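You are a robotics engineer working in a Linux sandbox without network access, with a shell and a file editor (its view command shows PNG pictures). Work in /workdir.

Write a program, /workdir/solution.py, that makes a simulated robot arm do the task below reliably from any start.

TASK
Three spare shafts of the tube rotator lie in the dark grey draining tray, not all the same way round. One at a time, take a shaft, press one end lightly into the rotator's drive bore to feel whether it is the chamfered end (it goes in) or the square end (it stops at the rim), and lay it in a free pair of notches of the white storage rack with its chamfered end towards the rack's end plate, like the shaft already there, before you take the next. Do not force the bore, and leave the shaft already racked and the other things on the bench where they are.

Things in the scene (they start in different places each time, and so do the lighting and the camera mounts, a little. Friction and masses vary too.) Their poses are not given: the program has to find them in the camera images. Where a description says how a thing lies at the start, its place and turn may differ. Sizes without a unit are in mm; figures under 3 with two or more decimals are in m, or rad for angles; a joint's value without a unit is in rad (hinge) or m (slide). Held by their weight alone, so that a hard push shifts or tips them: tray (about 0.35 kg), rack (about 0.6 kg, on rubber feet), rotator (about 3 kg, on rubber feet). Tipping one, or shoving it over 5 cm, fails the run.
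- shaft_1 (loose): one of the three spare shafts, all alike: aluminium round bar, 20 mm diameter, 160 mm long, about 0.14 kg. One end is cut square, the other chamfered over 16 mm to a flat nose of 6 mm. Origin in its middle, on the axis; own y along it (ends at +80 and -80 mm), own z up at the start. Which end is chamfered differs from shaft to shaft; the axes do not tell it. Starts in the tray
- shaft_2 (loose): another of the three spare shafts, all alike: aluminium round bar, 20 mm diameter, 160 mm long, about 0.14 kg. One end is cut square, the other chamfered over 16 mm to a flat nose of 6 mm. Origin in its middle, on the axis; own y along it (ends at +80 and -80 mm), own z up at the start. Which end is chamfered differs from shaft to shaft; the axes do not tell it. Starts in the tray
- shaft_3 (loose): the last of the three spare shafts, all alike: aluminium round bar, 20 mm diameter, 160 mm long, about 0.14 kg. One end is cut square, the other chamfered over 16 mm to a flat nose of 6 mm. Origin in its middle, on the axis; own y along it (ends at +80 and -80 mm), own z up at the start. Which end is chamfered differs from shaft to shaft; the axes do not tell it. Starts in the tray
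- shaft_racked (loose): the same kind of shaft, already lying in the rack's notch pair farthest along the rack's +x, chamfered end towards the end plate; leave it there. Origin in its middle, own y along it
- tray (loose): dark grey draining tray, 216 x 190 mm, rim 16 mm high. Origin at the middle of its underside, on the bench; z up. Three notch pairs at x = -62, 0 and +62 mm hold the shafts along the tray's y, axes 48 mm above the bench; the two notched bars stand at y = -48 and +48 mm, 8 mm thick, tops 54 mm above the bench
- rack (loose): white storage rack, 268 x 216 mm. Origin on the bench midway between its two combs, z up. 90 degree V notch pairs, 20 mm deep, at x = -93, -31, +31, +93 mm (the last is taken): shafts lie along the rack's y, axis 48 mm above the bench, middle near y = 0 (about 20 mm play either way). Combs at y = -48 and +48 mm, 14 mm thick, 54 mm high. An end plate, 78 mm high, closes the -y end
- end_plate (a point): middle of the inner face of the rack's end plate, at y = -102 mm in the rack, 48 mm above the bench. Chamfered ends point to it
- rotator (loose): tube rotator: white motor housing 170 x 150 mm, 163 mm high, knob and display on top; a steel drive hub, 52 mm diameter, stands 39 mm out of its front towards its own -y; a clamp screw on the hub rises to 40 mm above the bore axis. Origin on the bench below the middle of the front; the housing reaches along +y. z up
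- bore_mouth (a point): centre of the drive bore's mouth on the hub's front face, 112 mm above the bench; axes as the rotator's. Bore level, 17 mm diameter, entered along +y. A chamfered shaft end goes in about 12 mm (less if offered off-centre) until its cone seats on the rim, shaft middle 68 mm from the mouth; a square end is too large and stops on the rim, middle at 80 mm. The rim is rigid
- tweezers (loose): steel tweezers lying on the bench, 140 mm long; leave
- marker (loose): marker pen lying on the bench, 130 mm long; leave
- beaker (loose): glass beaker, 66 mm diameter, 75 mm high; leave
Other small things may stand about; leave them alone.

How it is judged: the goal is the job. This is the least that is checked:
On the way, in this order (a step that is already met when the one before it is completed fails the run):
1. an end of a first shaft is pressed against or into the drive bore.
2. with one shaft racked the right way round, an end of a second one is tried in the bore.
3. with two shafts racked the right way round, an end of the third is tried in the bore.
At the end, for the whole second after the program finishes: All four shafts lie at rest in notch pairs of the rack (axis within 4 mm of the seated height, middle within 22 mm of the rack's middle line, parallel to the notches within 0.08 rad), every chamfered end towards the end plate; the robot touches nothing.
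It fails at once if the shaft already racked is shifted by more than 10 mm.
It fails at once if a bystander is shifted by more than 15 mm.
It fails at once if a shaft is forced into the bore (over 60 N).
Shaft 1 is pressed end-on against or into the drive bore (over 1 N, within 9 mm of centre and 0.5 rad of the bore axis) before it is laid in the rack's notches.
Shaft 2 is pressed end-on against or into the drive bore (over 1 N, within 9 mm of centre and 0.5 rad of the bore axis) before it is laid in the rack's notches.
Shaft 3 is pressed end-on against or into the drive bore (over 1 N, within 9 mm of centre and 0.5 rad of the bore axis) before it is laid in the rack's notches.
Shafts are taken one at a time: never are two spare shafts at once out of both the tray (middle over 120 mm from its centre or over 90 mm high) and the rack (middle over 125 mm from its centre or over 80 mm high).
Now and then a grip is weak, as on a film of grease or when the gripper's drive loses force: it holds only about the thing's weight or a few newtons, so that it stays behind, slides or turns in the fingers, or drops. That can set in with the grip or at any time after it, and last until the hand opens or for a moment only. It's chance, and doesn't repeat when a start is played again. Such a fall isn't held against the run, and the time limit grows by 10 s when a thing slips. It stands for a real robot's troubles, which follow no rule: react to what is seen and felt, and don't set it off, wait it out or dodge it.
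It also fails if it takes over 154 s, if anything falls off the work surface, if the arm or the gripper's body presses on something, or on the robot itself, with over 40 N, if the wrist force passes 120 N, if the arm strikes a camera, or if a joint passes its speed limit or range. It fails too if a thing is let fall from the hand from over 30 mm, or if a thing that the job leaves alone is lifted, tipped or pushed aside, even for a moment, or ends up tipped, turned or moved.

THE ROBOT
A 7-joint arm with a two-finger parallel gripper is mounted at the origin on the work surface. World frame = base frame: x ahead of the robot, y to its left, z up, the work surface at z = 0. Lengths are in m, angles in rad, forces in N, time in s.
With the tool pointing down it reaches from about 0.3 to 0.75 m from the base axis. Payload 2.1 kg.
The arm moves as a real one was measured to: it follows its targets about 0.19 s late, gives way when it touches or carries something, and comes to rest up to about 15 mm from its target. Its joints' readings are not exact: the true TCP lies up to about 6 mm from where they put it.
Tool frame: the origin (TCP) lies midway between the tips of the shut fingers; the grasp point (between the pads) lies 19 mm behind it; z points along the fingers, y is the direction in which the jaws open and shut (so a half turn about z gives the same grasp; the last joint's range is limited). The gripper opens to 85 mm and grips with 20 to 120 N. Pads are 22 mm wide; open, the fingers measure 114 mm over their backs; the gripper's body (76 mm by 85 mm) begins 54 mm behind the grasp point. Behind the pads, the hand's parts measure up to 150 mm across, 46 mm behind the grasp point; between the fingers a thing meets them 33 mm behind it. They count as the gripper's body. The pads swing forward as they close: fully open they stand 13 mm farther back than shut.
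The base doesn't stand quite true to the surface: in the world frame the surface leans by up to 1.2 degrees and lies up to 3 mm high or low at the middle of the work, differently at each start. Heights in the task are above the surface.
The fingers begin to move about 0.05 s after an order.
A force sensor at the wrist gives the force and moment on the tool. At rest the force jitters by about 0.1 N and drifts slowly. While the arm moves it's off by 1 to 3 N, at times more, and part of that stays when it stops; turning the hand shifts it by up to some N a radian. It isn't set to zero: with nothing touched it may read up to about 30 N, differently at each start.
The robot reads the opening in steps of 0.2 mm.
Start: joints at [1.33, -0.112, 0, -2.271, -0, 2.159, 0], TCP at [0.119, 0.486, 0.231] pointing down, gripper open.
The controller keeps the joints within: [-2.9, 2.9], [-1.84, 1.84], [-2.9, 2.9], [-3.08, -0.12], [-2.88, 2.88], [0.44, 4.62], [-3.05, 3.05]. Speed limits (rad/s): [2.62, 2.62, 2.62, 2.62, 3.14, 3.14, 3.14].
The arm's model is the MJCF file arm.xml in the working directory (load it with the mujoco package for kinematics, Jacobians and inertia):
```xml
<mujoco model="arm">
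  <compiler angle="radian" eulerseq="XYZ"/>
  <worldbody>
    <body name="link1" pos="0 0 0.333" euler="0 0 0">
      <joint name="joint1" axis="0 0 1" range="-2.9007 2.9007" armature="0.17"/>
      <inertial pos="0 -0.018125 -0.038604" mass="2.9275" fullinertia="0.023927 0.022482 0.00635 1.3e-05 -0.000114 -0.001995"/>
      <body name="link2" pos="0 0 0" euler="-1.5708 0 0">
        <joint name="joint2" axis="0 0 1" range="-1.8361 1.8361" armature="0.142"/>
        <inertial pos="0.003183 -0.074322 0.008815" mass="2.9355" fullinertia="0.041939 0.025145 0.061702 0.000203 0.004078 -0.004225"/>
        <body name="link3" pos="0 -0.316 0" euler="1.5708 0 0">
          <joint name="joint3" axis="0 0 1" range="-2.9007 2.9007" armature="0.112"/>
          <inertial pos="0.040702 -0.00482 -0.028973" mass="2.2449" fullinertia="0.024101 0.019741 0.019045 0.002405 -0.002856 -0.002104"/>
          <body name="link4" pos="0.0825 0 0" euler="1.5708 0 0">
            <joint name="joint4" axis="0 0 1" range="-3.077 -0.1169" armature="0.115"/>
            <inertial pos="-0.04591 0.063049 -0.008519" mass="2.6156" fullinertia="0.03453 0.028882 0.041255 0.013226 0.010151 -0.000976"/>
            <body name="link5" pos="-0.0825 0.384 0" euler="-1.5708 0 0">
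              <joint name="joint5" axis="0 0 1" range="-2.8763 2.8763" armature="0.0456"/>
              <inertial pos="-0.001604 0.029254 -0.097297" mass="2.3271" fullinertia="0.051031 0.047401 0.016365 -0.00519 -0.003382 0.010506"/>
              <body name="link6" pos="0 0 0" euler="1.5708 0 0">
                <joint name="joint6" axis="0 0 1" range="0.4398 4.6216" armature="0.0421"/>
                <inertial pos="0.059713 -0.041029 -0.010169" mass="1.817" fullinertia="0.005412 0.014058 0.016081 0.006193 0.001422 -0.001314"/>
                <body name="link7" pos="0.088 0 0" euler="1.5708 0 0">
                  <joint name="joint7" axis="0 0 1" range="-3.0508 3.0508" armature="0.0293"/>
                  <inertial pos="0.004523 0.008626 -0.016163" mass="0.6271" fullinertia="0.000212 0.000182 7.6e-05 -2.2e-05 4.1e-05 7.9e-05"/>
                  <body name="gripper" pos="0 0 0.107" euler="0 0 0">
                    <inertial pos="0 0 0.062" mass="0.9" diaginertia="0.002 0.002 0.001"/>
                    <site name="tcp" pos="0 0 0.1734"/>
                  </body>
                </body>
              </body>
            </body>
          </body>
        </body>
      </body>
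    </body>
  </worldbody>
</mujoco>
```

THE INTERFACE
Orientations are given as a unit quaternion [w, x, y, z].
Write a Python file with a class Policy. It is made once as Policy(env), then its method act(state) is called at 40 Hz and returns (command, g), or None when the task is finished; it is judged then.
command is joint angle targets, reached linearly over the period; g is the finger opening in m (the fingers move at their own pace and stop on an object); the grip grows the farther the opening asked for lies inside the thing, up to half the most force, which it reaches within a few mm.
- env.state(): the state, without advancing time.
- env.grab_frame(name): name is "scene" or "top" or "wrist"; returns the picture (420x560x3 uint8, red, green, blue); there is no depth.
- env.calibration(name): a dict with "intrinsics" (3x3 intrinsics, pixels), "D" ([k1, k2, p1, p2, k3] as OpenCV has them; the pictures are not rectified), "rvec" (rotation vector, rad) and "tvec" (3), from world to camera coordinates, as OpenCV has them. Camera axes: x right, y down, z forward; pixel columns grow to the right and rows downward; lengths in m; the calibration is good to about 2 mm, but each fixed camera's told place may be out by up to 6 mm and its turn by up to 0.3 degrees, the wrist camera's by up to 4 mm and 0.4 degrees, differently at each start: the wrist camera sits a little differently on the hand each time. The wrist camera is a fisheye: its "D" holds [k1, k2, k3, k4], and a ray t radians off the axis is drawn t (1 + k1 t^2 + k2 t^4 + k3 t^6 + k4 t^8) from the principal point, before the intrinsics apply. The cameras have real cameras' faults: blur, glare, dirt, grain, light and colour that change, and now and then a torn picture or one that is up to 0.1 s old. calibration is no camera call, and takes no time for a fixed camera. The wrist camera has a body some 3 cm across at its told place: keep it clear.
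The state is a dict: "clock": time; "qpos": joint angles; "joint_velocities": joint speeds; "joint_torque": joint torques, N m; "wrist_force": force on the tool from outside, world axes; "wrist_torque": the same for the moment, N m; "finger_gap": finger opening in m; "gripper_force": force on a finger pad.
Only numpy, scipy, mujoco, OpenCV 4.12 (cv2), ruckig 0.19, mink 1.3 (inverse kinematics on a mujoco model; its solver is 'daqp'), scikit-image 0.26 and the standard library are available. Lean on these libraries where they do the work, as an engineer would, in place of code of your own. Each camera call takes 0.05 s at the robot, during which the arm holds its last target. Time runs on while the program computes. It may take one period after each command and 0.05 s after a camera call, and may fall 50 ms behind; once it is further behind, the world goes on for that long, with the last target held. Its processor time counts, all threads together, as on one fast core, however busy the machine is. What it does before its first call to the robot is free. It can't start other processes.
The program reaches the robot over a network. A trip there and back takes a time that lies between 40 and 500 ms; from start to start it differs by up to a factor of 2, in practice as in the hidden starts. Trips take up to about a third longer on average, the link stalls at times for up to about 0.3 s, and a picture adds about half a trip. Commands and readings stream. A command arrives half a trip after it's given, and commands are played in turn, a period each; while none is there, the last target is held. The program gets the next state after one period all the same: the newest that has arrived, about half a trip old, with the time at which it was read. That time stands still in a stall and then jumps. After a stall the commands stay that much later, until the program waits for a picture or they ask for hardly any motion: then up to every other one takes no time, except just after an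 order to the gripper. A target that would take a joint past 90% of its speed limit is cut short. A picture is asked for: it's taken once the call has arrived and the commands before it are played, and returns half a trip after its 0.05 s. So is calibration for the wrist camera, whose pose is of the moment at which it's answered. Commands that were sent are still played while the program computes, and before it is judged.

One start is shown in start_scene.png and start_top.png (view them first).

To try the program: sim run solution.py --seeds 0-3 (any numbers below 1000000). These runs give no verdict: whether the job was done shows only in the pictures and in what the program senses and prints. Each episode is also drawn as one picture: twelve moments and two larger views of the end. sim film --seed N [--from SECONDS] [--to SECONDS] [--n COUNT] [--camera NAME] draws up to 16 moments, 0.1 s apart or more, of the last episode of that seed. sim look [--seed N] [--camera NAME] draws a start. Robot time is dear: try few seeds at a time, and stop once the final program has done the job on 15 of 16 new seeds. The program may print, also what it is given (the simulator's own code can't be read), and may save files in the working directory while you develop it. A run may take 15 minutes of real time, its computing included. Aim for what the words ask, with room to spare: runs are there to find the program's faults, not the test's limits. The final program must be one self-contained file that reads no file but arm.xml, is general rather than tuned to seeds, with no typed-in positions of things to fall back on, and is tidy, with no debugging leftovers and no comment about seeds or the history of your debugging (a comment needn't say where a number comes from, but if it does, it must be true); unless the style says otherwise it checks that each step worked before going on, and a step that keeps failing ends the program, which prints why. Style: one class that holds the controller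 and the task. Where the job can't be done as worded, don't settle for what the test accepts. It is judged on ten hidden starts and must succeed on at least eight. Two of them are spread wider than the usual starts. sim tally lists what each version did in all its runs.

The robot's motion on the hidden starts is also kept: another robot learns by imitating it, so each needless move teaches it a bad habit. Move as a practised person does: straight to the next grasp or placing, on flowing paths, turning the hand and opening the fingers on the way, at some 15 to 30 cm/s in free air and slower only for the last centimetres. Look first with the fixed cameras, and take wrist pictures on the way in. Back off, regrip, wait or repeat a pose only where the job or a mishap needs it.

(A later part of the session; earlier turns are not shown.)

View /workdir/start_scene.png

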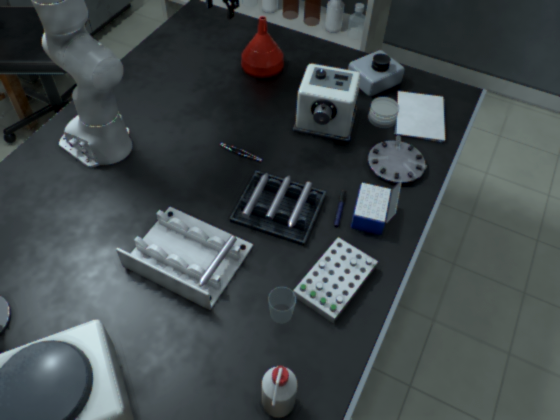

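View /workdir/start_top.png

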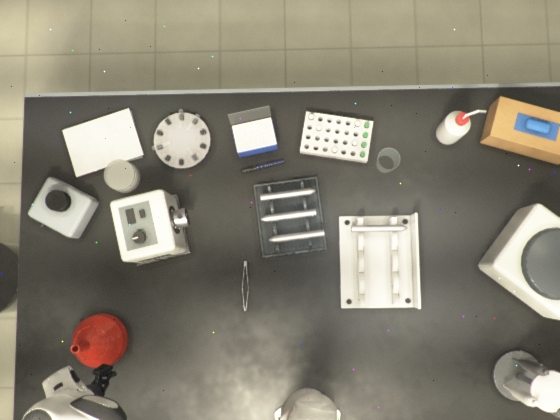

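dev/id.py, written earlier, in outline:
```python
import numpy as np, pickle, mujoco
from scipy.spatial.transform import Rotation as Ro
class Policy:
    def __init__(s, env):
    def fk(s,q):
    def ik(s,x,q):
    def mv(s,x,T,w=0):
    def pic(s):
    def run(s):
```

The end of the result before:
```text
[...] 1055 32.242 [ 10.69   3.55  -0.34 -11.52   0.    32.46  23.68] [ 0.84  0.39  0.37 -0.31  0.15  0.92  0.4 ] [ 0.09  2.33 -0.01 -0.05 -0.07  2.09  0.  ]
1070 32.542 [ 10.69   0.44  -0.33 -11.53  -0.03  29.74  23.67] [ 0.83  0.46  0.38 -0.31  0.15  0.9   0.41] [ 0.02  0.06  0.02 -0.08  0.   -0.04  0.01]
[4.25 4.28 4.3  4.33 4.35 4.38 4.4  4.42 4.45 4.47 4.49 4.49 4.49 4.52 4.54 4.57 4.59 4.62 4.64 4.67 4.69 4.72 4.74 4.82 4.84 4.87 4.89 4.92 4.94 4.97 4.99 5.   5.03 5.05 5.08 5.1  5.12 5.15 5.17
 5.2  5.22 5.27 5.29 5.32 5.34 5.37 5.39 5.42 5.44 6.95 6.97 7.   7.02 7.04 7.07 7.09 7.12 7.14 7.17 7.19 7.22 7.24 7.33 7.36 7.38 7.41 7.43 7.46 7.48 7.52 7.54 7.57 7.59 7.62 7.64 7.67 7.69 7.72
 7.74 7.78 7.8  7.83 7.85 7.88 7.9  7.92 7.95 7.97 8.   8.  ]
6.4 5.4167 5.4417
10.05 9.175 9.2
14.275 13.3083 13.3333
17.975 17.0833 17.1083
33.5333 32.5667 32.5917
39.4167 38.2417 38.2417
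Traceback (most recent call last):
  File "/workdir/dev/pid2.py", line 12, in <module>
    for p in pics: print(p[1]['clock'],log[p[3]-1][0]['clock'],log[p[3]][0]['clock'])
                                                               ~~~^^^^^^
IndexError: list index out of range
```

```bash
cd /workdir; cat > dev/pid3.py <<'E'
import numpy as np,pickle,cv2,sys,mujoco
from scipy.optimize import least_squares
sys.path.insert(0,'dev')
from id import Policy
P=Policy(None)
log,pics=pickle.load(open('data/id.pkl','rb'))
np.set_printoptions(precision=2,suppress=True,linewidth=200)
def dyn(q,v):
    P.d.qpos[:]=q;P.d.qvel[:]=0;mujoco.mj_forward(P.m,P.d);g=P.d.qfrc_bias.copy()
    J=np.zeros((6,7));mujoco.mj_jacBody(P.m,P.d,J[:3],J[3:],P.m.body('gripper').id)
    M=np.zeros((7,7));mujoco.mj_fullM(P.m,M,P.d.qM) if hasattr(P.d,'qM') else mujoco.mj_fullM(P.m,P.d,M)
    return g,J,M
Q=np.array([l[0]['qpos'] for l in log]);V=np.array([l[0]['joint_velocities'] for l in log]);T=np.array([l[0]['joint_torque'] for l in log]);C=np.array([l[1] for l in log]);t=np.array([l[0]['clock'] for l in log])
G,J,M=map(np.array,zip(*[dyn(q,v) for q,v in zip(Q,V)]))
def feats(i,e,v):
    Jp,Jr=J[i,:3],J[i,3:]
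    return np.hstack([np.diag(e),(Jp.T@Jp@e)[:,None],(Jr.T@Jr@e)[:,None],-np.diag(v),-(Jp.T@Jp@v)[:,None],-(Jr.T@Jr@v)[:,None],np.eye(7)])
w=np.r_[40,30,50,25,35,25,10,400,15,4,6,5,5,3,2,1,37,2,np.zeros(7)]
I=np.arange(40,len(log))
for it in range(12):
    A=[];b=[];L=[]
    for i in I:
        ls=np.arange(10,39,.25);cs=np.array([np.interp(i-ls,np.arange(len(C)),C[:,j]) for j in range(7)]).T
        K=np.diag(w[:7])+w[7]*J[i,:3].T@J[i,:3]+w[8]*J[i,3:].T@J[i,3:]
        r=(cs-Q[i])@K+feats(i,0*Q[i],V[i])@w-(T[i]-G[i]);k=np.argmin((r**2).sum(1));L.append(ls[k])
        A.append(feats(i,cs[k]-Q[i],V[i]));b.append(T[i]-G[i])
    A=np.vstack(A);b=np.hstack(b);w=w+np.linalg.solve(A.T@A+1e-6*np.eye(len(w)),A.T@(b-A@w));print(w,(A@w-b).reshape(-1,7).std(0))
print(np.array(L)[::8])
# friction
tu,iu=np.unique(t,return_index=True);Vu=V[iu];Au=np.gradient(Vu,tu,axis=0)
F=np.array([T[i]-G[i]-M[i]@a for i,a in zip(iu,Au)])
for j in range(7):
    print(j,[ '%.2f:%.2f(%.2f)'%(lo,np.median(F[m,j]),F[m,j].std()) for lo,hi in zip([-2,-.5,-.2,-.06,-.02,.005,.02,.06,.2,.5],[-.5,-.2,-.06,-.02,-.005,.02,.06,.2,.5,2]) for m in [(Vu[:,j]>lo)&(Vu[:,j]<hi)] if m.sum()>3])
E
python dev/pid3.py
```

```text
Traceback (most recent call last):
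  File "/workdir/dev/pid3.py", line 14, in <module>
    G,J,M=map(np.array,zip(*[dyn(q,v) for q,v in zip(Q,V)]))
                             ~~~^^^^^
  File "/workdir/dev/pid3.py", line 11, in dyn
    M=np.zeros((7,7));mujoco.mj_fullM(P.m,M,P.d.qM) if hasattr(P.d,'qM') else mujoco.mj_fullM(P.m,P.d,M)
                      ~~~~~~~~~~~~~~~^^^^^^^^^^^^^^
TypeError: mj_fullM(): incompatible function arguments. The following argument types are supported:
    1. (m: mujoco._structs.MjModel, d: mujoco._structs.MjData, dst: typing.Annotated[numpy.typing.NDArray[numpy.float64], "[m, n]", "flags.writeable", "flags.c_contiguous"]) -> None

Invoked with: <mujoco._structs.MjModel object at 0x7ff5236a5c70>, array([[0., 0., 0., 0., 0., 0., 0.],
       [0., 0., 0., 0., 0., 0., 0.],
       [0., 0., 0., 0., 0., 0., 0.],
       [0., 0., 0., 0., 0., 0., 0.],
       [0., 0., 0., 0., 0., 0., 0.],
       [0., 0., 0., 0., 0., 0., 0.],
       [0., 0., 0., 0., 0., 0., 0.]]), array([ 1.41,  2.09, -0.01,  1.41, -0.01,  1.25,  1.25, -0.02, -0.96, -0.02,  0.08,  0.02,  0.01, -0.01,  0.01,  0.11,  0.  ,  0.19, -0.  , -0.13, -0.  ,  0.03,  0.  ,  0.  , -0.  , -0.  , -0.  ,
       -0.  ])
```

```bash
cd /workdir; sed -i "s/mujoco.mj_fullM(P.m,M,P.d.qM) if hasattr(P.d,'qM') else //" dev/pid3.py; python dev/pid3.py
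```

```text
[ 33.45  31.01  56.99  24.45  55.65  23.88   7.89 380.2   16.27   4.04   7.3    0.38   4.87   0.38   2.01   1.01  32.31   2.1    0.08   0.34   0.02   0.13  -0.     0.01  -0.01] [0.11 0.09 0.09 0.1  0.03 0.03 0.05]
[ 32.52  30.27  57.23  25.78  79.54  23.68   7.9  376.12  16.8    4.04   7.26   3.4    5.41   0.53   1.97   1.02  31.62   2.18   0.09   0.37   0.03   0.14  -0.01   0.01  -0.02] [0.08 0.06 0.07 0.04 0.04 0.02 0.04]
[ 32.2   29.89  57.2   26.22 101.52  23.55   7.88 374.82  17.06   4.02   7.26   3.8    5.65   0.57   1.95   1.02  31.65   2.21   0.09   0.38   0.03   0.14  -0.01   0.01  -0.02] [0.07 0.06 0.07 0.04 0.04 0.02 0.04]
[ 31.96  29.69  57.43  26.28 120.67  23.48   7.85 375.82  17.22   4.     7.28   3.33   5.73   0.87   1.96   1.02  31.96   2.23   0.09   0.38   0.03   0.14  -0.01   0.01  -0.02] [0.07 0.06 0.07 0.04 0.04 0.02 0.04]
[ 31.87  29.68  57.51  26.4  137.53  23.45   7.84 375.21  17.27   4.     7.31   3.11   5.8    1.09   1.96   1.02  32.1    2.24   0.09   0.38   0.03   0.14  -0.01   0.01  -0.02] [0.06 0.06 0.07 0.04 0.04 0.02 0.04]
[ 31.71  29.71  57.66  26.47 149.49  23.47   7.9  373.05  17.19   4.     7.31   3.09   5.83   1.44   1.97   1.03  32.06   2.23   0.09   0.38   0.03   0.14  -0.01   0.01  -0.02] [0.06 0.05 0.07 0.04 0.04 0.02 0.04]
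[ 31.9   29.75  57.31  26.6  159.84  23.43   7.9  370.5   17.17   4.04   7.31   3.35   5.85   1.49   1.97   1.03  31.9    2.23   0.1    0.38   0.03   0.14  -0.01   0.01  -0.02] [0.06 0.06 0.07 0.04 0.04 0.02 0.04]
[ 31.96  29.77  57.19  26.68 167.5   23.41   7.95 368.63  17.15   4.06   7.31   3.73   5.88   1.54   1.97   1.04  31.76   2.23   0.1    0.38   0.03   0.14  -0.01   0.02  -0.03] [0.06 0.06 0.07 0.04 0.04 0.02 0.04]
[ 32.09  29.77  57.04  26.68 174.87  23.39   7.92 368.33  17.18   4.08   7.32   4.15   5.9    1.49   1.97   1.03  31.81   2.23   0.1    0.38   0.04   0.14  -0.01   0.02  -0.03] [0.06 0.06 0.07 0.04 0.04 0.02 0.04]
[ 32.12  29.76  56.99  26.69 179.49  23.37   7.93 368.26  17.22   4.09   7.33   4.08   5.91   1.61   1.96   1.03  31.84   2.23   0.1    0.38   0.04   0.14  -0.01   0.02  -0.03] [0.06 0.06 0.07 0.04 0.04 0.02 0.04]
[ 32.13  29.75  56.98  26.71 183.85  23.36   7.92 368.39  17.24   4.09   7.33   4.07   5.93   1.65   1.96   1.04  31.87   2.23   0.1    0.38   0.04   0.14  -0.01   0.01  -0.03] [0.06 0.06 0.07 0.04 0.04 0.02 0.04]
[ 32.14  29.76  56.96  26.72 187.76  23.36   7.92 368.41  17.25   4.09   7.34   4.03   5.95   1.7    1.96   1.04  31.9    2.23   0.1    0.38   0.04   0.14  -0.01   0.01  -0.03] [0.06 0.06 0.07 0.04 0.04 0.02 0.04]
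[26.   26.   27.   30.5  30.5  30.   37.75 35.   35.75 28.   29.25 37.   37.5  31.75 30.25 30.25 35.25 30.   30.   32.5  32.5  31.5  10.   10.   10.   13.   19.5  27.25 28.5  32.5  33.75 36.5  32.
 38.75 10.   10.   11.   19.75 27.5  32.75 31.5  31.5  31.5  33.75 32.   33.25 36.25 10.   10.   10.   14.25 22.25 27.5  26.75 28.25 27.25 31.5  33.25 10.   10.   10.   17.   25.   30.   27.75 27.75
 29.25 30.   30.5  32.25 28.   28.25 10.   38.75 10.   10.   11.25 19.25 27.   33.5  33.5  31.25 34.25 10.   10.   10.   17.   25.   33.   30.5  29.25 29.75 29.75 32.   33.   32.5  35.75 35.75 10.
 10.   10.   17.   25.   29.   28.75 29.25 33.25 31.5  29.75 30.   30.5  30.25 30.75 10.   10.   10.   17.   25.   28.   28.25 28.25 32.5  33.5  33.   36.5  33.75 32.   10.   10.   10.   10.   14.75
 23.   29.25 27.25 30.5  27.75 31.   31.25 28.75 25.5  26.75 25.75 27.25 27.25 26.75 26.75 30.25 37.75 10.   10.   10.   11.75 19.75 24.75 27.   29.   28.5  28.5  28.75 32.5  30.5  29.   29.5  31.75
 35.25 10.   10.   10.  ]
0 ['-2.00:-0.59(0.19)', '-0.50:-0.62(0.20)', '-0.20:-0.65(0.07)', '-0.06:-0.64(0.06)', '-0.02:-0.63(0.02)', '0.01:0.88(0.02)', '0.02:0.88(0.02)', '0.06:0.77(0.09)', '0.20:0.83(0.03)']
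1 ['-2.00:-1.47(0.07)', '-0.50:-1.47(0.15)', '-0.20:-1.51(0.14)', '-0.06:-1.51(0.10)', '-0.02:-1.53(0.06)', '0.01:0.52(0.05)', '0.02:0.53(0.08)', '0.06:0.51(0.08)', '0.20:0.58(0.10)']
2 ['-0.06:-0.07(0.20)', '-0.02:-0.35(0.16)', '0.01:0.63(0.09)', '0.02:0.77(0.03)']
3 ['-2.00:-0.59(0.06)', '-0.50:-0.52(0.11)', '-0.20:-0.59(0.13)', '-0.06:-0.42(0.10)', '-0.02:-0.38(0.05)', '0.01:1.45(0.08)', '0.02:1.45(0.09)', '0.06:1.33(0.13)', '0.20:1.21(0.10)']
4 []
5 ['-0.50:-0.41(0.01)', '-0.20:-0.59(0.10)', '-0.06:-0.34(0.11)', '-0.02:-0.40(0.10)', '0.01:0.87(0.04)', '0.02:0.88(0.05)', '0.06:0.86(0.06)', '0.20:0.72(0.08)']
6 ['-2.00:-0.35(0.04)', '-0.50:-0.39(0.01)', '-0.20:-0.40(0.01)', '-0.06:-0.40(0.01)', '-0.02:-0.40(0.01)', '0.01:0.40(0.01)', '0.02:0.40(0.01)', '0.06:0.40(0.01)', '0.20:0.37(0.02)', '0.50:0.35(0.01)']
```

```bash
cd /workdir; cat > dev/id2.py <<'E'
import numpy as np, pickle, os
class Policy:
    def __init__(s, env): s.log=[]; s.g=None
    def run(s):
        q=s.st['qpos'].copy(); rng=np.random.default_rng(0)
        base=np.array([0.1,0.0,0,-2.1,0,2.1,1.2])
        goals=[(base+[1.2,-.2,0,0,0,0,-1],1.),(base,2.5)]+[(base+rng.uniform(-1,1,7)*[.15,.12,.15,.12,.2,.2,.3],1.0) for _ in range(7)]
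        for g,T in goals:
            q0=q.copy();n=int(T*40)
            for i in range(1,n+1):
                u=i/n;q=q0+(g-q0)*(10*u**3-15*u**4+6*u**5); yield q
            for i in range(30): yield q
    def act(s, st):
        s.st=st
        if s.g is None: s.g=s.run()
        q=next(s.g,None)
        if q is None:
            pickle.dump(s.log,open('/workdir/data/id2_%d.pkl'%os.getpid(),'wb')); return None
        s.log.append((st,q.copy())); return q,0.045
E
sim run dev/id2.py --seeds 2-5
cat > dev/pid4.py <<'E'
import numpy as np,pickle,sys,mujoco,glob
from scipy.optimize import least_squares
m=mujoco.MjModel.from_xml_path('arm.xml');d=mujoco.MjData(m)
np.set_printoptions(precision=2,suppress=True,linewidth=200)
def dyn(q,v):
    d.qpos[:]=q;d.qvel[:]=0;mujoco.mj_forward(m,d);g=d.qfrc_bias.copy();d.qvel[:]=v;mujoco.mj_forward(m,d);c=d.qfrc_bias-g
    J=np.zeros((6,7));mujoco.mj_jacBody(m,d,J[:3],J[3:],m.body('gripper').id);Jt=np.zeros((3,7));mujoco.mj_jacSite(m,d,Jt,None,0)
    M=np.zeros((7,7));mujoco.mj_fullM(m,d,M)
    return g,J,M,(Jt-J[:3])/.1734,c
for f in sorted(glob.glob('data/id2_*')):
    log=pickle.load(open(f,'rb'))
    Q,V,T,t=[np.array([l[0][k] for l in log]) for k in('qpos','joint_velocities','joint_torque','clock')];C=np.array([l[1] for l in log])
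    G,J,M,dJ,Co=map(np.array,zip(*[dyn(q,v) for q,v in zip(Q,V)]))
    def KD(w):
        Jp=J[:,:3]+w[18]*dJ;A=np.einsum('nij,nik->njk',Jp,Jp);B=np.einsum('nij,nik->njk',J[:,3:],J[:,3:])
        return np.diag(w[:7])+w[7]*A+w[8]*B,np.diag(w[9:16])+w[16]*A+w[17]*B
    w0=np.r_[40,30,50,25,35,25,10,400,15,4,6,5,5,3,2,1,37,2,0,np.zeros(7)]
    n=np.arange(len(C));ls=np.arange(5,45,.2)
    CS=np.stack([np.interp(n[:,None]-ls,n,C[:,j]) for j in range(7)],-1)
    def res(w):
        K,D=KD(w);r=np.einsum('nlj,njk->nlk',CS-Q[:,None],K)-(np.einsum('nj,njk->nk',V,D)+T-G-w[19:])[:,None]
        k=(r**2).sum(2).argmin(1);dc=np.einsum('nj,njk->nk',CS[n,np.minimum(k+1,len(ls)-1)]-CS[n,np.maximum(k-1,0)],K);r=r[n,k]
        r=r-dc*((r*dc).sum(1)/((dc**2).sum(1)+1e-4))[:,None]
        res.k=ls[k];return r[40:].ravel()
    print('nominal',res(w0).reshape(-1,7).std(0))
    w=least_squares(res,w0,loss='soft_l1',f_scale=.03,x_scale=np.abs(w0)+.1,max_nfev=15).x;print(w,res(w).reshape(-1,7).std(0));print(res.k[60::35])
    tu,iu=np.unique(t,return_index=True);Vu=V[iu];Au=np.gradient(Vu,tu,axis=0)
    F=np.array([T[i]-G[i]-Co[i]-M[i]@a for i,a in zip(iu,Au)])
    for j in range(7):
        print(j,[ '%.2f:%.2f(%.2f)'%(lo,np.median(F[k,j]),F[k,j].std()) for lo,hi in zip([-2,-.2,-.06,.005,.06,.2],[-.2,-.06,-.005,.06,.2,2]) for k in [(Vu[:,j]>lo)&(Vu[:,j]<hi)] if k.sum()>3])
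E
python dev/pid4.py
```

```text
seed 2: ran (18.84 s)
  peaks (forces smoothed over 0.04 s; joint_speed as a share of its limit): {'wrist_N': 2.14, 'joint_speed': 0.35}
seed 3: ran (18.8 s)
  peaks (forces smoothed over 0.04 s; joint_speed as a share of its limit): {'wrist_N': 1.82, 'joint_speed': 0.35}
seed 4: ran (18.91 s)
  peaks (forces smoothed over 0.04 s; joint_speed as a share of its limit): {'wrist_N': 1.66, 'joint_speed': 0.34}
seed 5: ran (18.9 s)
  peaks (forces smoothed over 0.04 s; joint_speed as a share of its limit): {'wrist_N': 1.69, 'joint_speed': 0.34}
seed 2 drawn, picture: /workdir/pics/film_23_2.png
seed 3 drawn, picture: /workdir/pics/film_23_3.png
seed 4 drawn, picture: /workdir/pics/film_23_4.png
seed 5 drawn, picture: /workdir/pics/film_23_5.png
4 run
nominal [0.25 0.23 0.21 0.11 0.08 0.09 0.08]
[ 39.93  28.45  49.88  25.01  35.47  25.38   9.93 402.62  14.79   4.84   7.64   5.69   5.8    3.36   2.26   1.11  34.87   1.91  -0.01  -0.44  -0.02  -0.42  -0.08  -0.01  -0.03  -0.07] [0.11 0.16 0.1  0.05 0.02 0.02 0.02]
[35.4 26.  28.6 28.8  5.  27.4  5.  28.4 33.  24.8  5.  28.  32.4 26.8 33.4 33.4 33.4 24.6]
0 ['-2.00:-0.43(0.37)', '-0.20:-1.07(0.31)', '-0.06:-0.43(0.36)', '0.01:0.37(0.13)', '0.06:0.41(0.15)', '0.20:0.19(0.11)']
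1 ['-0.20:-2.10(0.15)', '-0.06:-2.24(0.13)', '0.01:-0.02(0.07)', '0.06:-0.11(0.08)', '0.20:0.02(0.05)']
2 ['-2.00:-0.89(0.06)', '-0.20:-0.89(0.13)', '-0.06:-0.64(0.41)', '0.01:0.26(0.13)', '0.06:0.34(0.10)', '0.20:-0.04(0.17)']
3 ['-0.20:-0.49(0.07)', '-0.06:-0.51(0.07)', '0.01:1.45(0.12)', '0.06:1.35(0.14)', '0.20:1.22(0.12)']
4 ['-2.00:-1.04(0.03)', '-0.20:-1.11(0.02)', '-0.06:-1.13(0.01)', '0.01:1.25(0.01)', '0.06:1.25(0.01)', '0.20:1.24(0.00)']
5 ['-2.00:-0.46(0.02)', '-0.20:-0.45(0.09)', '-0.06:-0.50(0.07)', '0.01:0.81(0.04)', '0.06:0.80(0.04)', '0.20:0.79(0.03)']
6 ['-2.00:-0.36(0.03)', '-0.20:-0.40(0.01)', '-0.06:-0.40(0.01)', '0.01:0.40(0.01)', '0.06:0.39(0.01)', '0.20:0.35(0.03)']
nominal [0.21 0.17 0.18 0.09 0.07 0.07 0.07]
[ 39.69  28.22  50.22  25.27  35.58  25.26  10.12 401.33  14.67   4.86   7.36   5.77   5.81   3.45   2.27   1.15  35.31   1.9   -0.01  -0.35  -0.11  -0.32  -0.1   -0.01  -0.03  -0.06] [0.11 0.11 0.11 0.04 0.02 0.02 0.02]
[31.8 26.  27.2 30.8 34.4 31.6  5.  29.  33.4 28.6  5.  26.4  5.  26.8 33.2 29.4  5.  29.6]
0 ['-2.00:-0.53(0.41)', '-0.20:-0.93(0.31)', '-0.06:-0.72(0.35)', '0.01:0.47(0.13)', '0.06:0.48(0.16)', '0.20:0.35(0.10)']
1 ['-0.20:-2.20(0.22)', '-0.06:-2.33(0.11)', '0.01:-0.09(0.06)', '0.06:-0.12(0.11)', '0.20:-0.10(0.04)']
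2 ['-2.00:-0.78(0.04)', '-0.20:-0.73(0.15)', '-0.06:-0.64(0.46)', '0.01:0.36(0.13)', '0.06:0.49(0.15)', '0.20:0.11(0.16)']
3 ['-0.20:-0.52(0.05)', '-0.06:-0.52(0.06)', '0.01:1.44(0.10)', '0.06:1.37(0.10)', '0.20:1.26(0.11)']
4 ['-2.00:-1.05(0.03)', '-0.20:-1.11(0.02)', '-0.06:-1.13(0.01)', '0.01:1.26(0.01)', '0.06:1.25(0.01)', '0.20:1.24(0.01)']
5 ['-2.00:-0.45(0.02)', '-0.20:-0.46(0.09)', '-0.06:-0.53(0.07)', '0.01:0.80(0.23)', '0.06:0.80(0.04)', '0.20:0.78(0.03)']
6 ['-2.00:-0.37(0.03)', '-0.20:-0.40(0.01)', '-0.06:-0.40(0.01)', '0.01:0.40(0.01)', '0.06:0.39(0.01)', '0.20:0.35(0.03)']
nominal [0.13 0.08 0.13 0.06 0.04 0.03 0.04]
[ 39.98  27.25  51.02  25.54  34.99  24.86  10.04 396.25  15.3    4.97   6.68   5.9    5.89   3.45   2.27   1.22  35.6    2.01   0.     0.03   0.29   0.01   0.03   0.01   0.01  -0.06] [0.07 0.05 0.08 0.03 0.01 0.02 0.03]
[31.4 20.6 25.2 28.2 40.4 30.2 34.2 29.6 33.2 31.  39.  26.6 33.6 30.8 33.  27.6 35.  27. ]
0 ['-2.00:-0.19(0.21)', '-0.20:-0.50(0.09)', '-0.06:-0.52(0.05)', '0.01:0.97(0.13)', '0.06:0.99(0.16)', '0.20:0.81(0.07)']
1 ['-0.20:-1.70(0.28)', '-0.06:-1.84(0.18)', '0.01:0.38(0.12)', '0.06:0.45(0.10)']
2 ['-2.00:-0.30(0.04)', '-0.20:-0.28(0.12)', '-0.06:-0.29(0.23)', '0.01:0.85(0.11)', '0.06:0.89(0.12)', '0.20:0.57(0.17)']
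3 ['-0.20:-0.38(0.08)', '-0.06:-0.40(0.06)', '0.01:1.52(0.09)', '0.06:1.44(0.08)', '0.20:1.36(0.13)']
4 ['-2.00:-1.03(0.03)', '-0.20:-1.10(0.02)', '-0.06:-1.12(0.01)', '0.01:1.26(0.01)', '0.06:1.26(0.01)', '0.20:1.25(0.01)']
5 ['-2.00:-0.41(0.02)', '-0.20:-0.42(0.08)', '-0.06:-0.46(0.06)', '0.01:0.82(0.03)', '0.06:0.80(0.04)', '0.20:0.80(0.03)']
6 ['-2.00:-0.35(0.03)', '-0.20:-0.40(0.01)', '-0.06:-0.40(0.01)', '0.01:0.40(0.01)', '0.06:0.39(0.01)', '0.20:0.34(0.03)']
nominal [0.17 0.1  0.22 0.08 0.05 0.05 0.04]
[ 37.87  27.73  51.28  25.84  35.23  24.5   10.13 396.24  14.87   4.61   6.98   5.86   5.57   3.47   2.13   1.18  35.26   1.92  -0.01  -0.04  -0.54  -0.01  -0.19  -0.    -0.05  -0.06] [0.14 0.08 0.16 0.08 0.02 0.02 0.03]
[26.6 26.  26.2 28.4  5.  25.6  5.  24.  33.2 25.6 33.6 25.  33.2 25.8 32.6 34.4 32.4 26.6]
0 ['-2.00:0.11(0.43)', '-0.20:-0.58(0.32)', '-0.06:0.13(0.40)', '0.01:0.76(0.16)', '0.06:0.85(0.14)', '0.20:0.56(0.12)']
1 ['-0.20:-2.58(0.47)', '-0.06:-2.73(0.30)', '0.01:-0.48(0.17)', '0.06:-0.43(0.17)', '0.20:-0.55(0.03)']
2 ['-2.00:-0.47(0.05)', '-0.20:-0.45(0.17)', '-0.06:-0.13(0.51)', '0.01:0.70(0.16)', '0.06:0.80(0.21)', '0.20:0.49(0.20)']
3 ['-0.20:-0.64(0.06)', '-0.06:-0.63(0.07)', '0.01:1.33(0.11)', '0.06:1.19(0.14)', '0.20:1.22(0.08)']
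4 ['-2.00:-1.06(0.03)', '-0.20:-1.12(0.02)', '-0.06:-1.13(0.02)', '0.01:1.25(0.01)', '0.06:1.24(0.01)', '0.20:1.23(0.01)']
5 ['-2.00:-0.47(0.02)', '-0.20:-0.50(0.09)', '-0.06:-0.53(0.07)', '0.01:0.76(0.04)', '0.06:0.75(0.04)', '0.20:0.75(0.03)']
6 ['-2.00:-0.36(0.03)', '-0.20:-0.40(0.01)', '-0.06:-0.40(0.01)', '0.01:0.40(0.01)', '0.06:0.39(0.01)', '0.20:0.35(0.03)']
```

```bash
cd /workdir; cat > dev/pid5.py <<'E'
import numpy as np,pickle,sys,mujoco,glob
m=mujoco.MjModel.from_xml_path('arm.xml');d=mujoco.MjData(m)
np.set_printoptions(precision=3,suppress=True,linewidth=200)
def bias(q,v,g):
    m.opt.gravity[:]=g;d.qpos[:]=q;d.qvel[:]=v;mujoco.mj_forward(m,d);return d.qfrc_bias.copy()
def tilt(st):
    q=st['qpos'];A=np.array([bias(q,0,g) for g in np.eye(3)]).T
    r=st['joint_torque']+9.81*A[:,2];x=np.linalg.lstsq(A[:,:2],r,rcond=None)[0];return np.r_[x,-9.81],r-A[:,:2]@x
for f in sorted(glob.glob('data/g*')):
    g,r=tilt(pickle.load(open(f,'rb'))['st']);print(np.degrees(g[:2]/9.81),r)
for f in sorted(glob.glob('data/id*')):
    log=pickle.load(open(f,'rb'))
    if len(log)==2: log=log[0]
    g,r=tilt(log[0][0]);print(f,np.degrees(g[:2]/9.81),r)
    Q,V,T,t=[np.array([l[0][k] for l in log]) for k in('qpos','joint_velocities','joint_torque','clock')]
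    tu,iu=np.unique(t,return_index=True);Vu=V[iu];Au=np.gradient(Vu,tu,axis=0);F=[]
    for i,a in zip(iu,Au):
        b=bias(Q[i],V[i],g);M=np.zeros((7,7));mujoco.mj_fullM(m,d,M);F.append(T[i]-b-M@a)
    F=np.array(F)
    for j in range(7):
        print(j,[ '%.2f:%.2f(%.2f)'%(lo,np.median(F[k,j]),F[k,j].std()) for lo,hi in zip([-2,-.2,-.06,.005,.06,.2],[-.2,-.06,-.005,.06,.2,2]) for k in [(Vu[:,j]>lo)&(Vu[:,j]<hi)] if k.sum()>3])
E
python dev/pid5.py
```

```text
[-1.014 -0.276] [-0.008  0.072  0.007 -0.201  0.01  -0.048 -0.035]
[-0.841  0.228] [ 0.     0.078 -0.    -0.219  0.008 -0.046 -0.047]
[ 0.431 -0.581] [ 0.008  0.073 -0.008 -0.201 -0.01  -0.061 -0.041]
[-0.72   0.164] [-0.001  0.072  0.001 -0.201 -0.    -0.057 -0.03 ]
[ 0.775 -0.719] [-0.012  0.077  0.011 -0.212 -0.018 -0.064 -0.038]
[ 0.539 -0.633] [-0.006  0.072  0.005 -0.201  0.001 -0.049 -0.035]
[-0.194 -0.683] [ 0.001  0.076 -0.001 -0.211 -0.002 -0.053 -0.037]
[0.175 0.676] [-0.005  0.075  0.004 -0.21   0.006 -0.055 -0.044]
[0.232 0.706] [ 0.001  0.076 -0.001 -0.213  0.005 -0.051 -0.055]
[-0.062  0.446] [-0.008  0.074  0.007 -0.207  0.001 -0.05  -0.036]
[0.158 0.6  ] [-0.005  0.075  0.004 -0.209  0.002 -0.049 -0.046]
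[1.158 0.114] [-0.006  0.078  0.005 -0.22  -0.    -0.046 -0.037]
[-0.056  0.813] [-0.005  0.078  0.004 -0.218 -0.003 -0.05  -0.032]
[-0.735 -0.378] [-0.002  0.072  0.001 -0.203 -0.    -0.038 -0.046]
[-0.875 -0.007] [-0.001  0.074  0.001 -0.208 -0.005 -0.045 -0.041]
[0.519 0.732] [ 0.007  0.073 -0.006 -0.201 -0.003 -0.059 -0.037]
[-0.825 -0.584] [-0.013  0.073  0.011 -0.203 -0.002 -0.055 -0.047]
[-0.434 -0.265] [ 0.005  0.075 -0.005 -0.21   0.005 -0.048 -0.043]
data/id.pkl [-1.014 -0.276] [-0.008  0.072  0.007 -0.201  0.01  -0.048 -0.035]
0 ['-2.00:-0.53(0.27)', '-0.20:-0.78(0.29)', '-0.06:-0.80(0.27)', '0.01:0.85(0.06)', '0.06:0.72(0.08)', '0.20:0.77(0.03)']
1 ['-2.00:-1.91(0.19)', '-0.20:-1.80(0.14)', '-0.06:-1.86(0.08)', '0.01:0.19(0.08)', '0.06:0.17(0.11)', '0.20:0.16(0.11)']
2 ['-0.06:0.01(0.26)', '0.01:0.59(0.04)']
3 ['-2.00:-0.60(0.05)', '-0.20:-0.62(0.04)', '-0.06:-0.67(0.06)', '0.01:1.19(0.09)', '0.06:1.21(0.10)', '0.20:1.22(0.06)']
4 []
5 ['-2.00:-0.42(0.01)', '-0.20:-0.58(0.09)', '-0.06:-0.38(0.10)', '0.01:0.84(0.04)', '0.06:0.83(0.05)', '0.20:0.72(0.06)']
6 ['-2.00:-0.39(0.03)', '-0.20:-0.40(0.01)', '-0.06:-0.40(0.01)', '0.01:0.40(0.01)', '0.06:0.40(0.01)', '0.20:0.36(0.02)']
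data/id2_5069.pkl [-0.056  0.813] [-0.005  0.078  0.004 -0.218 -0.003 -0.05  -0.032]
0 ['-2.00:-0.15(0.28)', '-0.20:-0.62(0.20)', '-0.06:-0.32(0.20)', '0.01:0.80(0.13)', '0.06:0.86(0.16)', '0.20:0.65(0.11)']
1 ['-0.20:-2.06(0.30)', '-0.06:-2.23(0.22)', '0.01:0.04(0.13)', '0.06:0.09(0.09)', '0.20:0.01(0.05)']
2 ['-2.00:-0.46(0.06)', '-0.20:-0.44(0.12)', '-0.06:-0.21(0.33)', '0.01:0.70(0.12)', '0.06:0.79(0.10)', '0.20:0.39(0.17)']
3 ['-0.20:-0.49(0.07)', '-0.06:-0.49(0.07)', '0.01:1.47(0.10)', '0.06:1.35(0.11)', '0.20:1.29(0.09)']
4 ['-2.00:-1.04(0.03)', '-0.20:-1.10(0.02)', '-0.06:-1.12(0.01)', '0.01:1.26(0.01)', '0.06:1.25(0.01)', '0.20:1.25(0.00)']
5 ['-2.00:-0.45(0.02)', '-0.20:-0.44(0.08)', '-0.06:-0.49(0.07)', '0.01:0.81(0.04)', '0.06:0.80(0.04)', '0.20:0.79(0.03)']
6 ['-2.00:-0.36(0.03)', '-0.20:-0.40(0.01)', '-0.06:-0.40(0.01)', '0.01:0.40(0.01)', '0.06:0.39(0.01)', '0.20:0.35(0.03)']
data/id2_5070.pkl [0.158 0.6  ] [-0.005  0.075  0.004 -0.209  0.002 -0.049 -0.046]
0 ['-2.00:-0.28(0.32)', '-0.20:-0.62(0.20)', '-0.06:-0.45(0.20)', '0.01:0.79(0.13)', '0.06:0.77(0.15)', '0.20:0.67(0.09)']
1 ['-0.20:-2.10(0.31)', '-0.06:-2.21(0.16)', '0.01:0.03(0.11)', '0.06:0.06(0.14)', '0.20:-0.02(0.04)']
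2 ['-2.00:-0.47(0.04)', '-0.20:-0.42(0.14)', '-0.06:-0.35(0.36)', '0.01:0.68(0.12)', '0.06:0.78(0.14)', '0.20:0.41(0.15)']
3 ['-0.20:-0.50(0.05)', '-0.06:-0.49(0.06)', '0.01:1.46(0.09)', '0.06:1.40(0.08)', '0.20:1.30(0.09)']
4 ['-2.00:-1.05(0.03)', '-0.20:-1.11(0.02)', '-0.06:-1.12(0.01)', '0.01:1.26(0.01)', '0.06:1.25(0.01)', '0.20:1.25(0.01)']
5 ['-2.00:-0.43(0.02)', '-0.20:-0.45(0.09)', '-0.06:-0.51(0.07)', '0.01:0.80(0.23)', '0.06:0.80(0.04)', '0.20:0.78(0.03)']
6 ['-2.00:-0.36(0.03)', '-0.20:-0.40(0.01)', '-0.06:-0.40(0.01)', '0.01:0.40(0.01)', '0.06:0.39(0.01)', '0.20:0.35(0.03)']
data/id2_5072.pkl [-0.735 -0.378] [-0.002  0.072  0.001 -0.203 -0.    -0.038 -0.046]
0 ['-2.00:-0.12(0.30)', '-0.20:-0.63(0.17)', '-0.06:-0.28(0.21)', '0.01:0.81(0.13)', '0.06:0.84(0.17)', '0.20:0.65(0.09)']
1 ['-0.20:-2.06(0.33)', '-0.06:-2.21(0.22)', '0.01:0.00(0.12)', '0.06:0.06(0.09)']
2 ['-2.00:-0.46(0.04)', '-0.20:-0.43(0.14)', '-0.06:-0.31(0.34)', '0.01:0.69(0.13)', '0.06:0.77(0.14)', '0.20:0.43(0.17)']
3 ['-0.20:-0.50(0.08)', '-0.06:-0.49(0.06)', '0.01:1.44(0.10)', '0.06:1.34(0.09)', '0.20:1.28(0.12)']
4 ['-2.00:-1.04(0.03)', '-0.20:-1.11(0.02)', '-0.06:-1.13(0.01)', '0.01:1.25(0.01)', '0.06:1.25(0.01)', '0.20:1.25(0.01)']
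5 ['-2.00:-0.44(0.02)', '-0.20:-0.45(0.08)', '-0.06:-0.49(0.06)', '0.01:0.80(0.03)', '0.06:0.78(0.04)', '0.20:0.78(0.03)']
6 ['-2.00:-0.35(0.03)', '-0.20:-0.40(0.01)', '-0.06:-0.40(0.01)', '0.01:0.40(0.01)', '0.06:0.39(0.01)', '0.20:0.34(0.03)']
data/id2_5073.pkl [1.158 0.114] [-0.006  0.078  0.005 -0.22  -0.    -0.046 -0.037]
0 ['-2.00:-0.16(0.28)', '-0.20:-0.65(0.18)', '-0.06:-0.35(0.19)', '0.01:0.80(0.13)', '0.06:0.82(0.13)', '0.20:0.56(0.10)']
1 ['-0.20:-2.01(0.30)', '-0.06:-2.19(0.19)', '0.01:0.07(0.10)', '0.06:0.09(0.09)', '0.20:0.00(0.03)']
2 ['-2.00:-0.48(0.03)', '-0.20:-0.46(0.14)', '-0.06:-0.27(0.33)', '0.01:0.68(0.13)', '0.06:0.73(0.17)', '0.20:0.44(0.16)']
3 ['-0.20:-0.48(0.06)', '-0.06:-0.49(0.06)', '0.01:1.44(0.09)', '0.06:1.36(0.14)', '0.20:1.34(0.07)']
4 ['-2.00:-1.05(0.03)', '-0.20:-1.12(0.02)', '-0.06:-1.12(0.02)', '0.01:1.26(0.01)', '0.06:1.25(0.01)', '0.20:1.24(0.01)']
5 ['-2.00:-0.44(0.02)', '-0.20:-0.46(0.09)', '-0.06:-0.49(0.08)', '0.01:0.80(0.03)', '0.06:0.79(0.04)', '0.20:0.79(0.03)']
6 ['-2.00:-0.36(0.03)', '-0.20:-0.40(0.01)', '-0.06:-0.40(0.01)', '0.01:0.40(0.01)', '0.06:0.39(0.01)', '0.20:0.35(0.03)']
```

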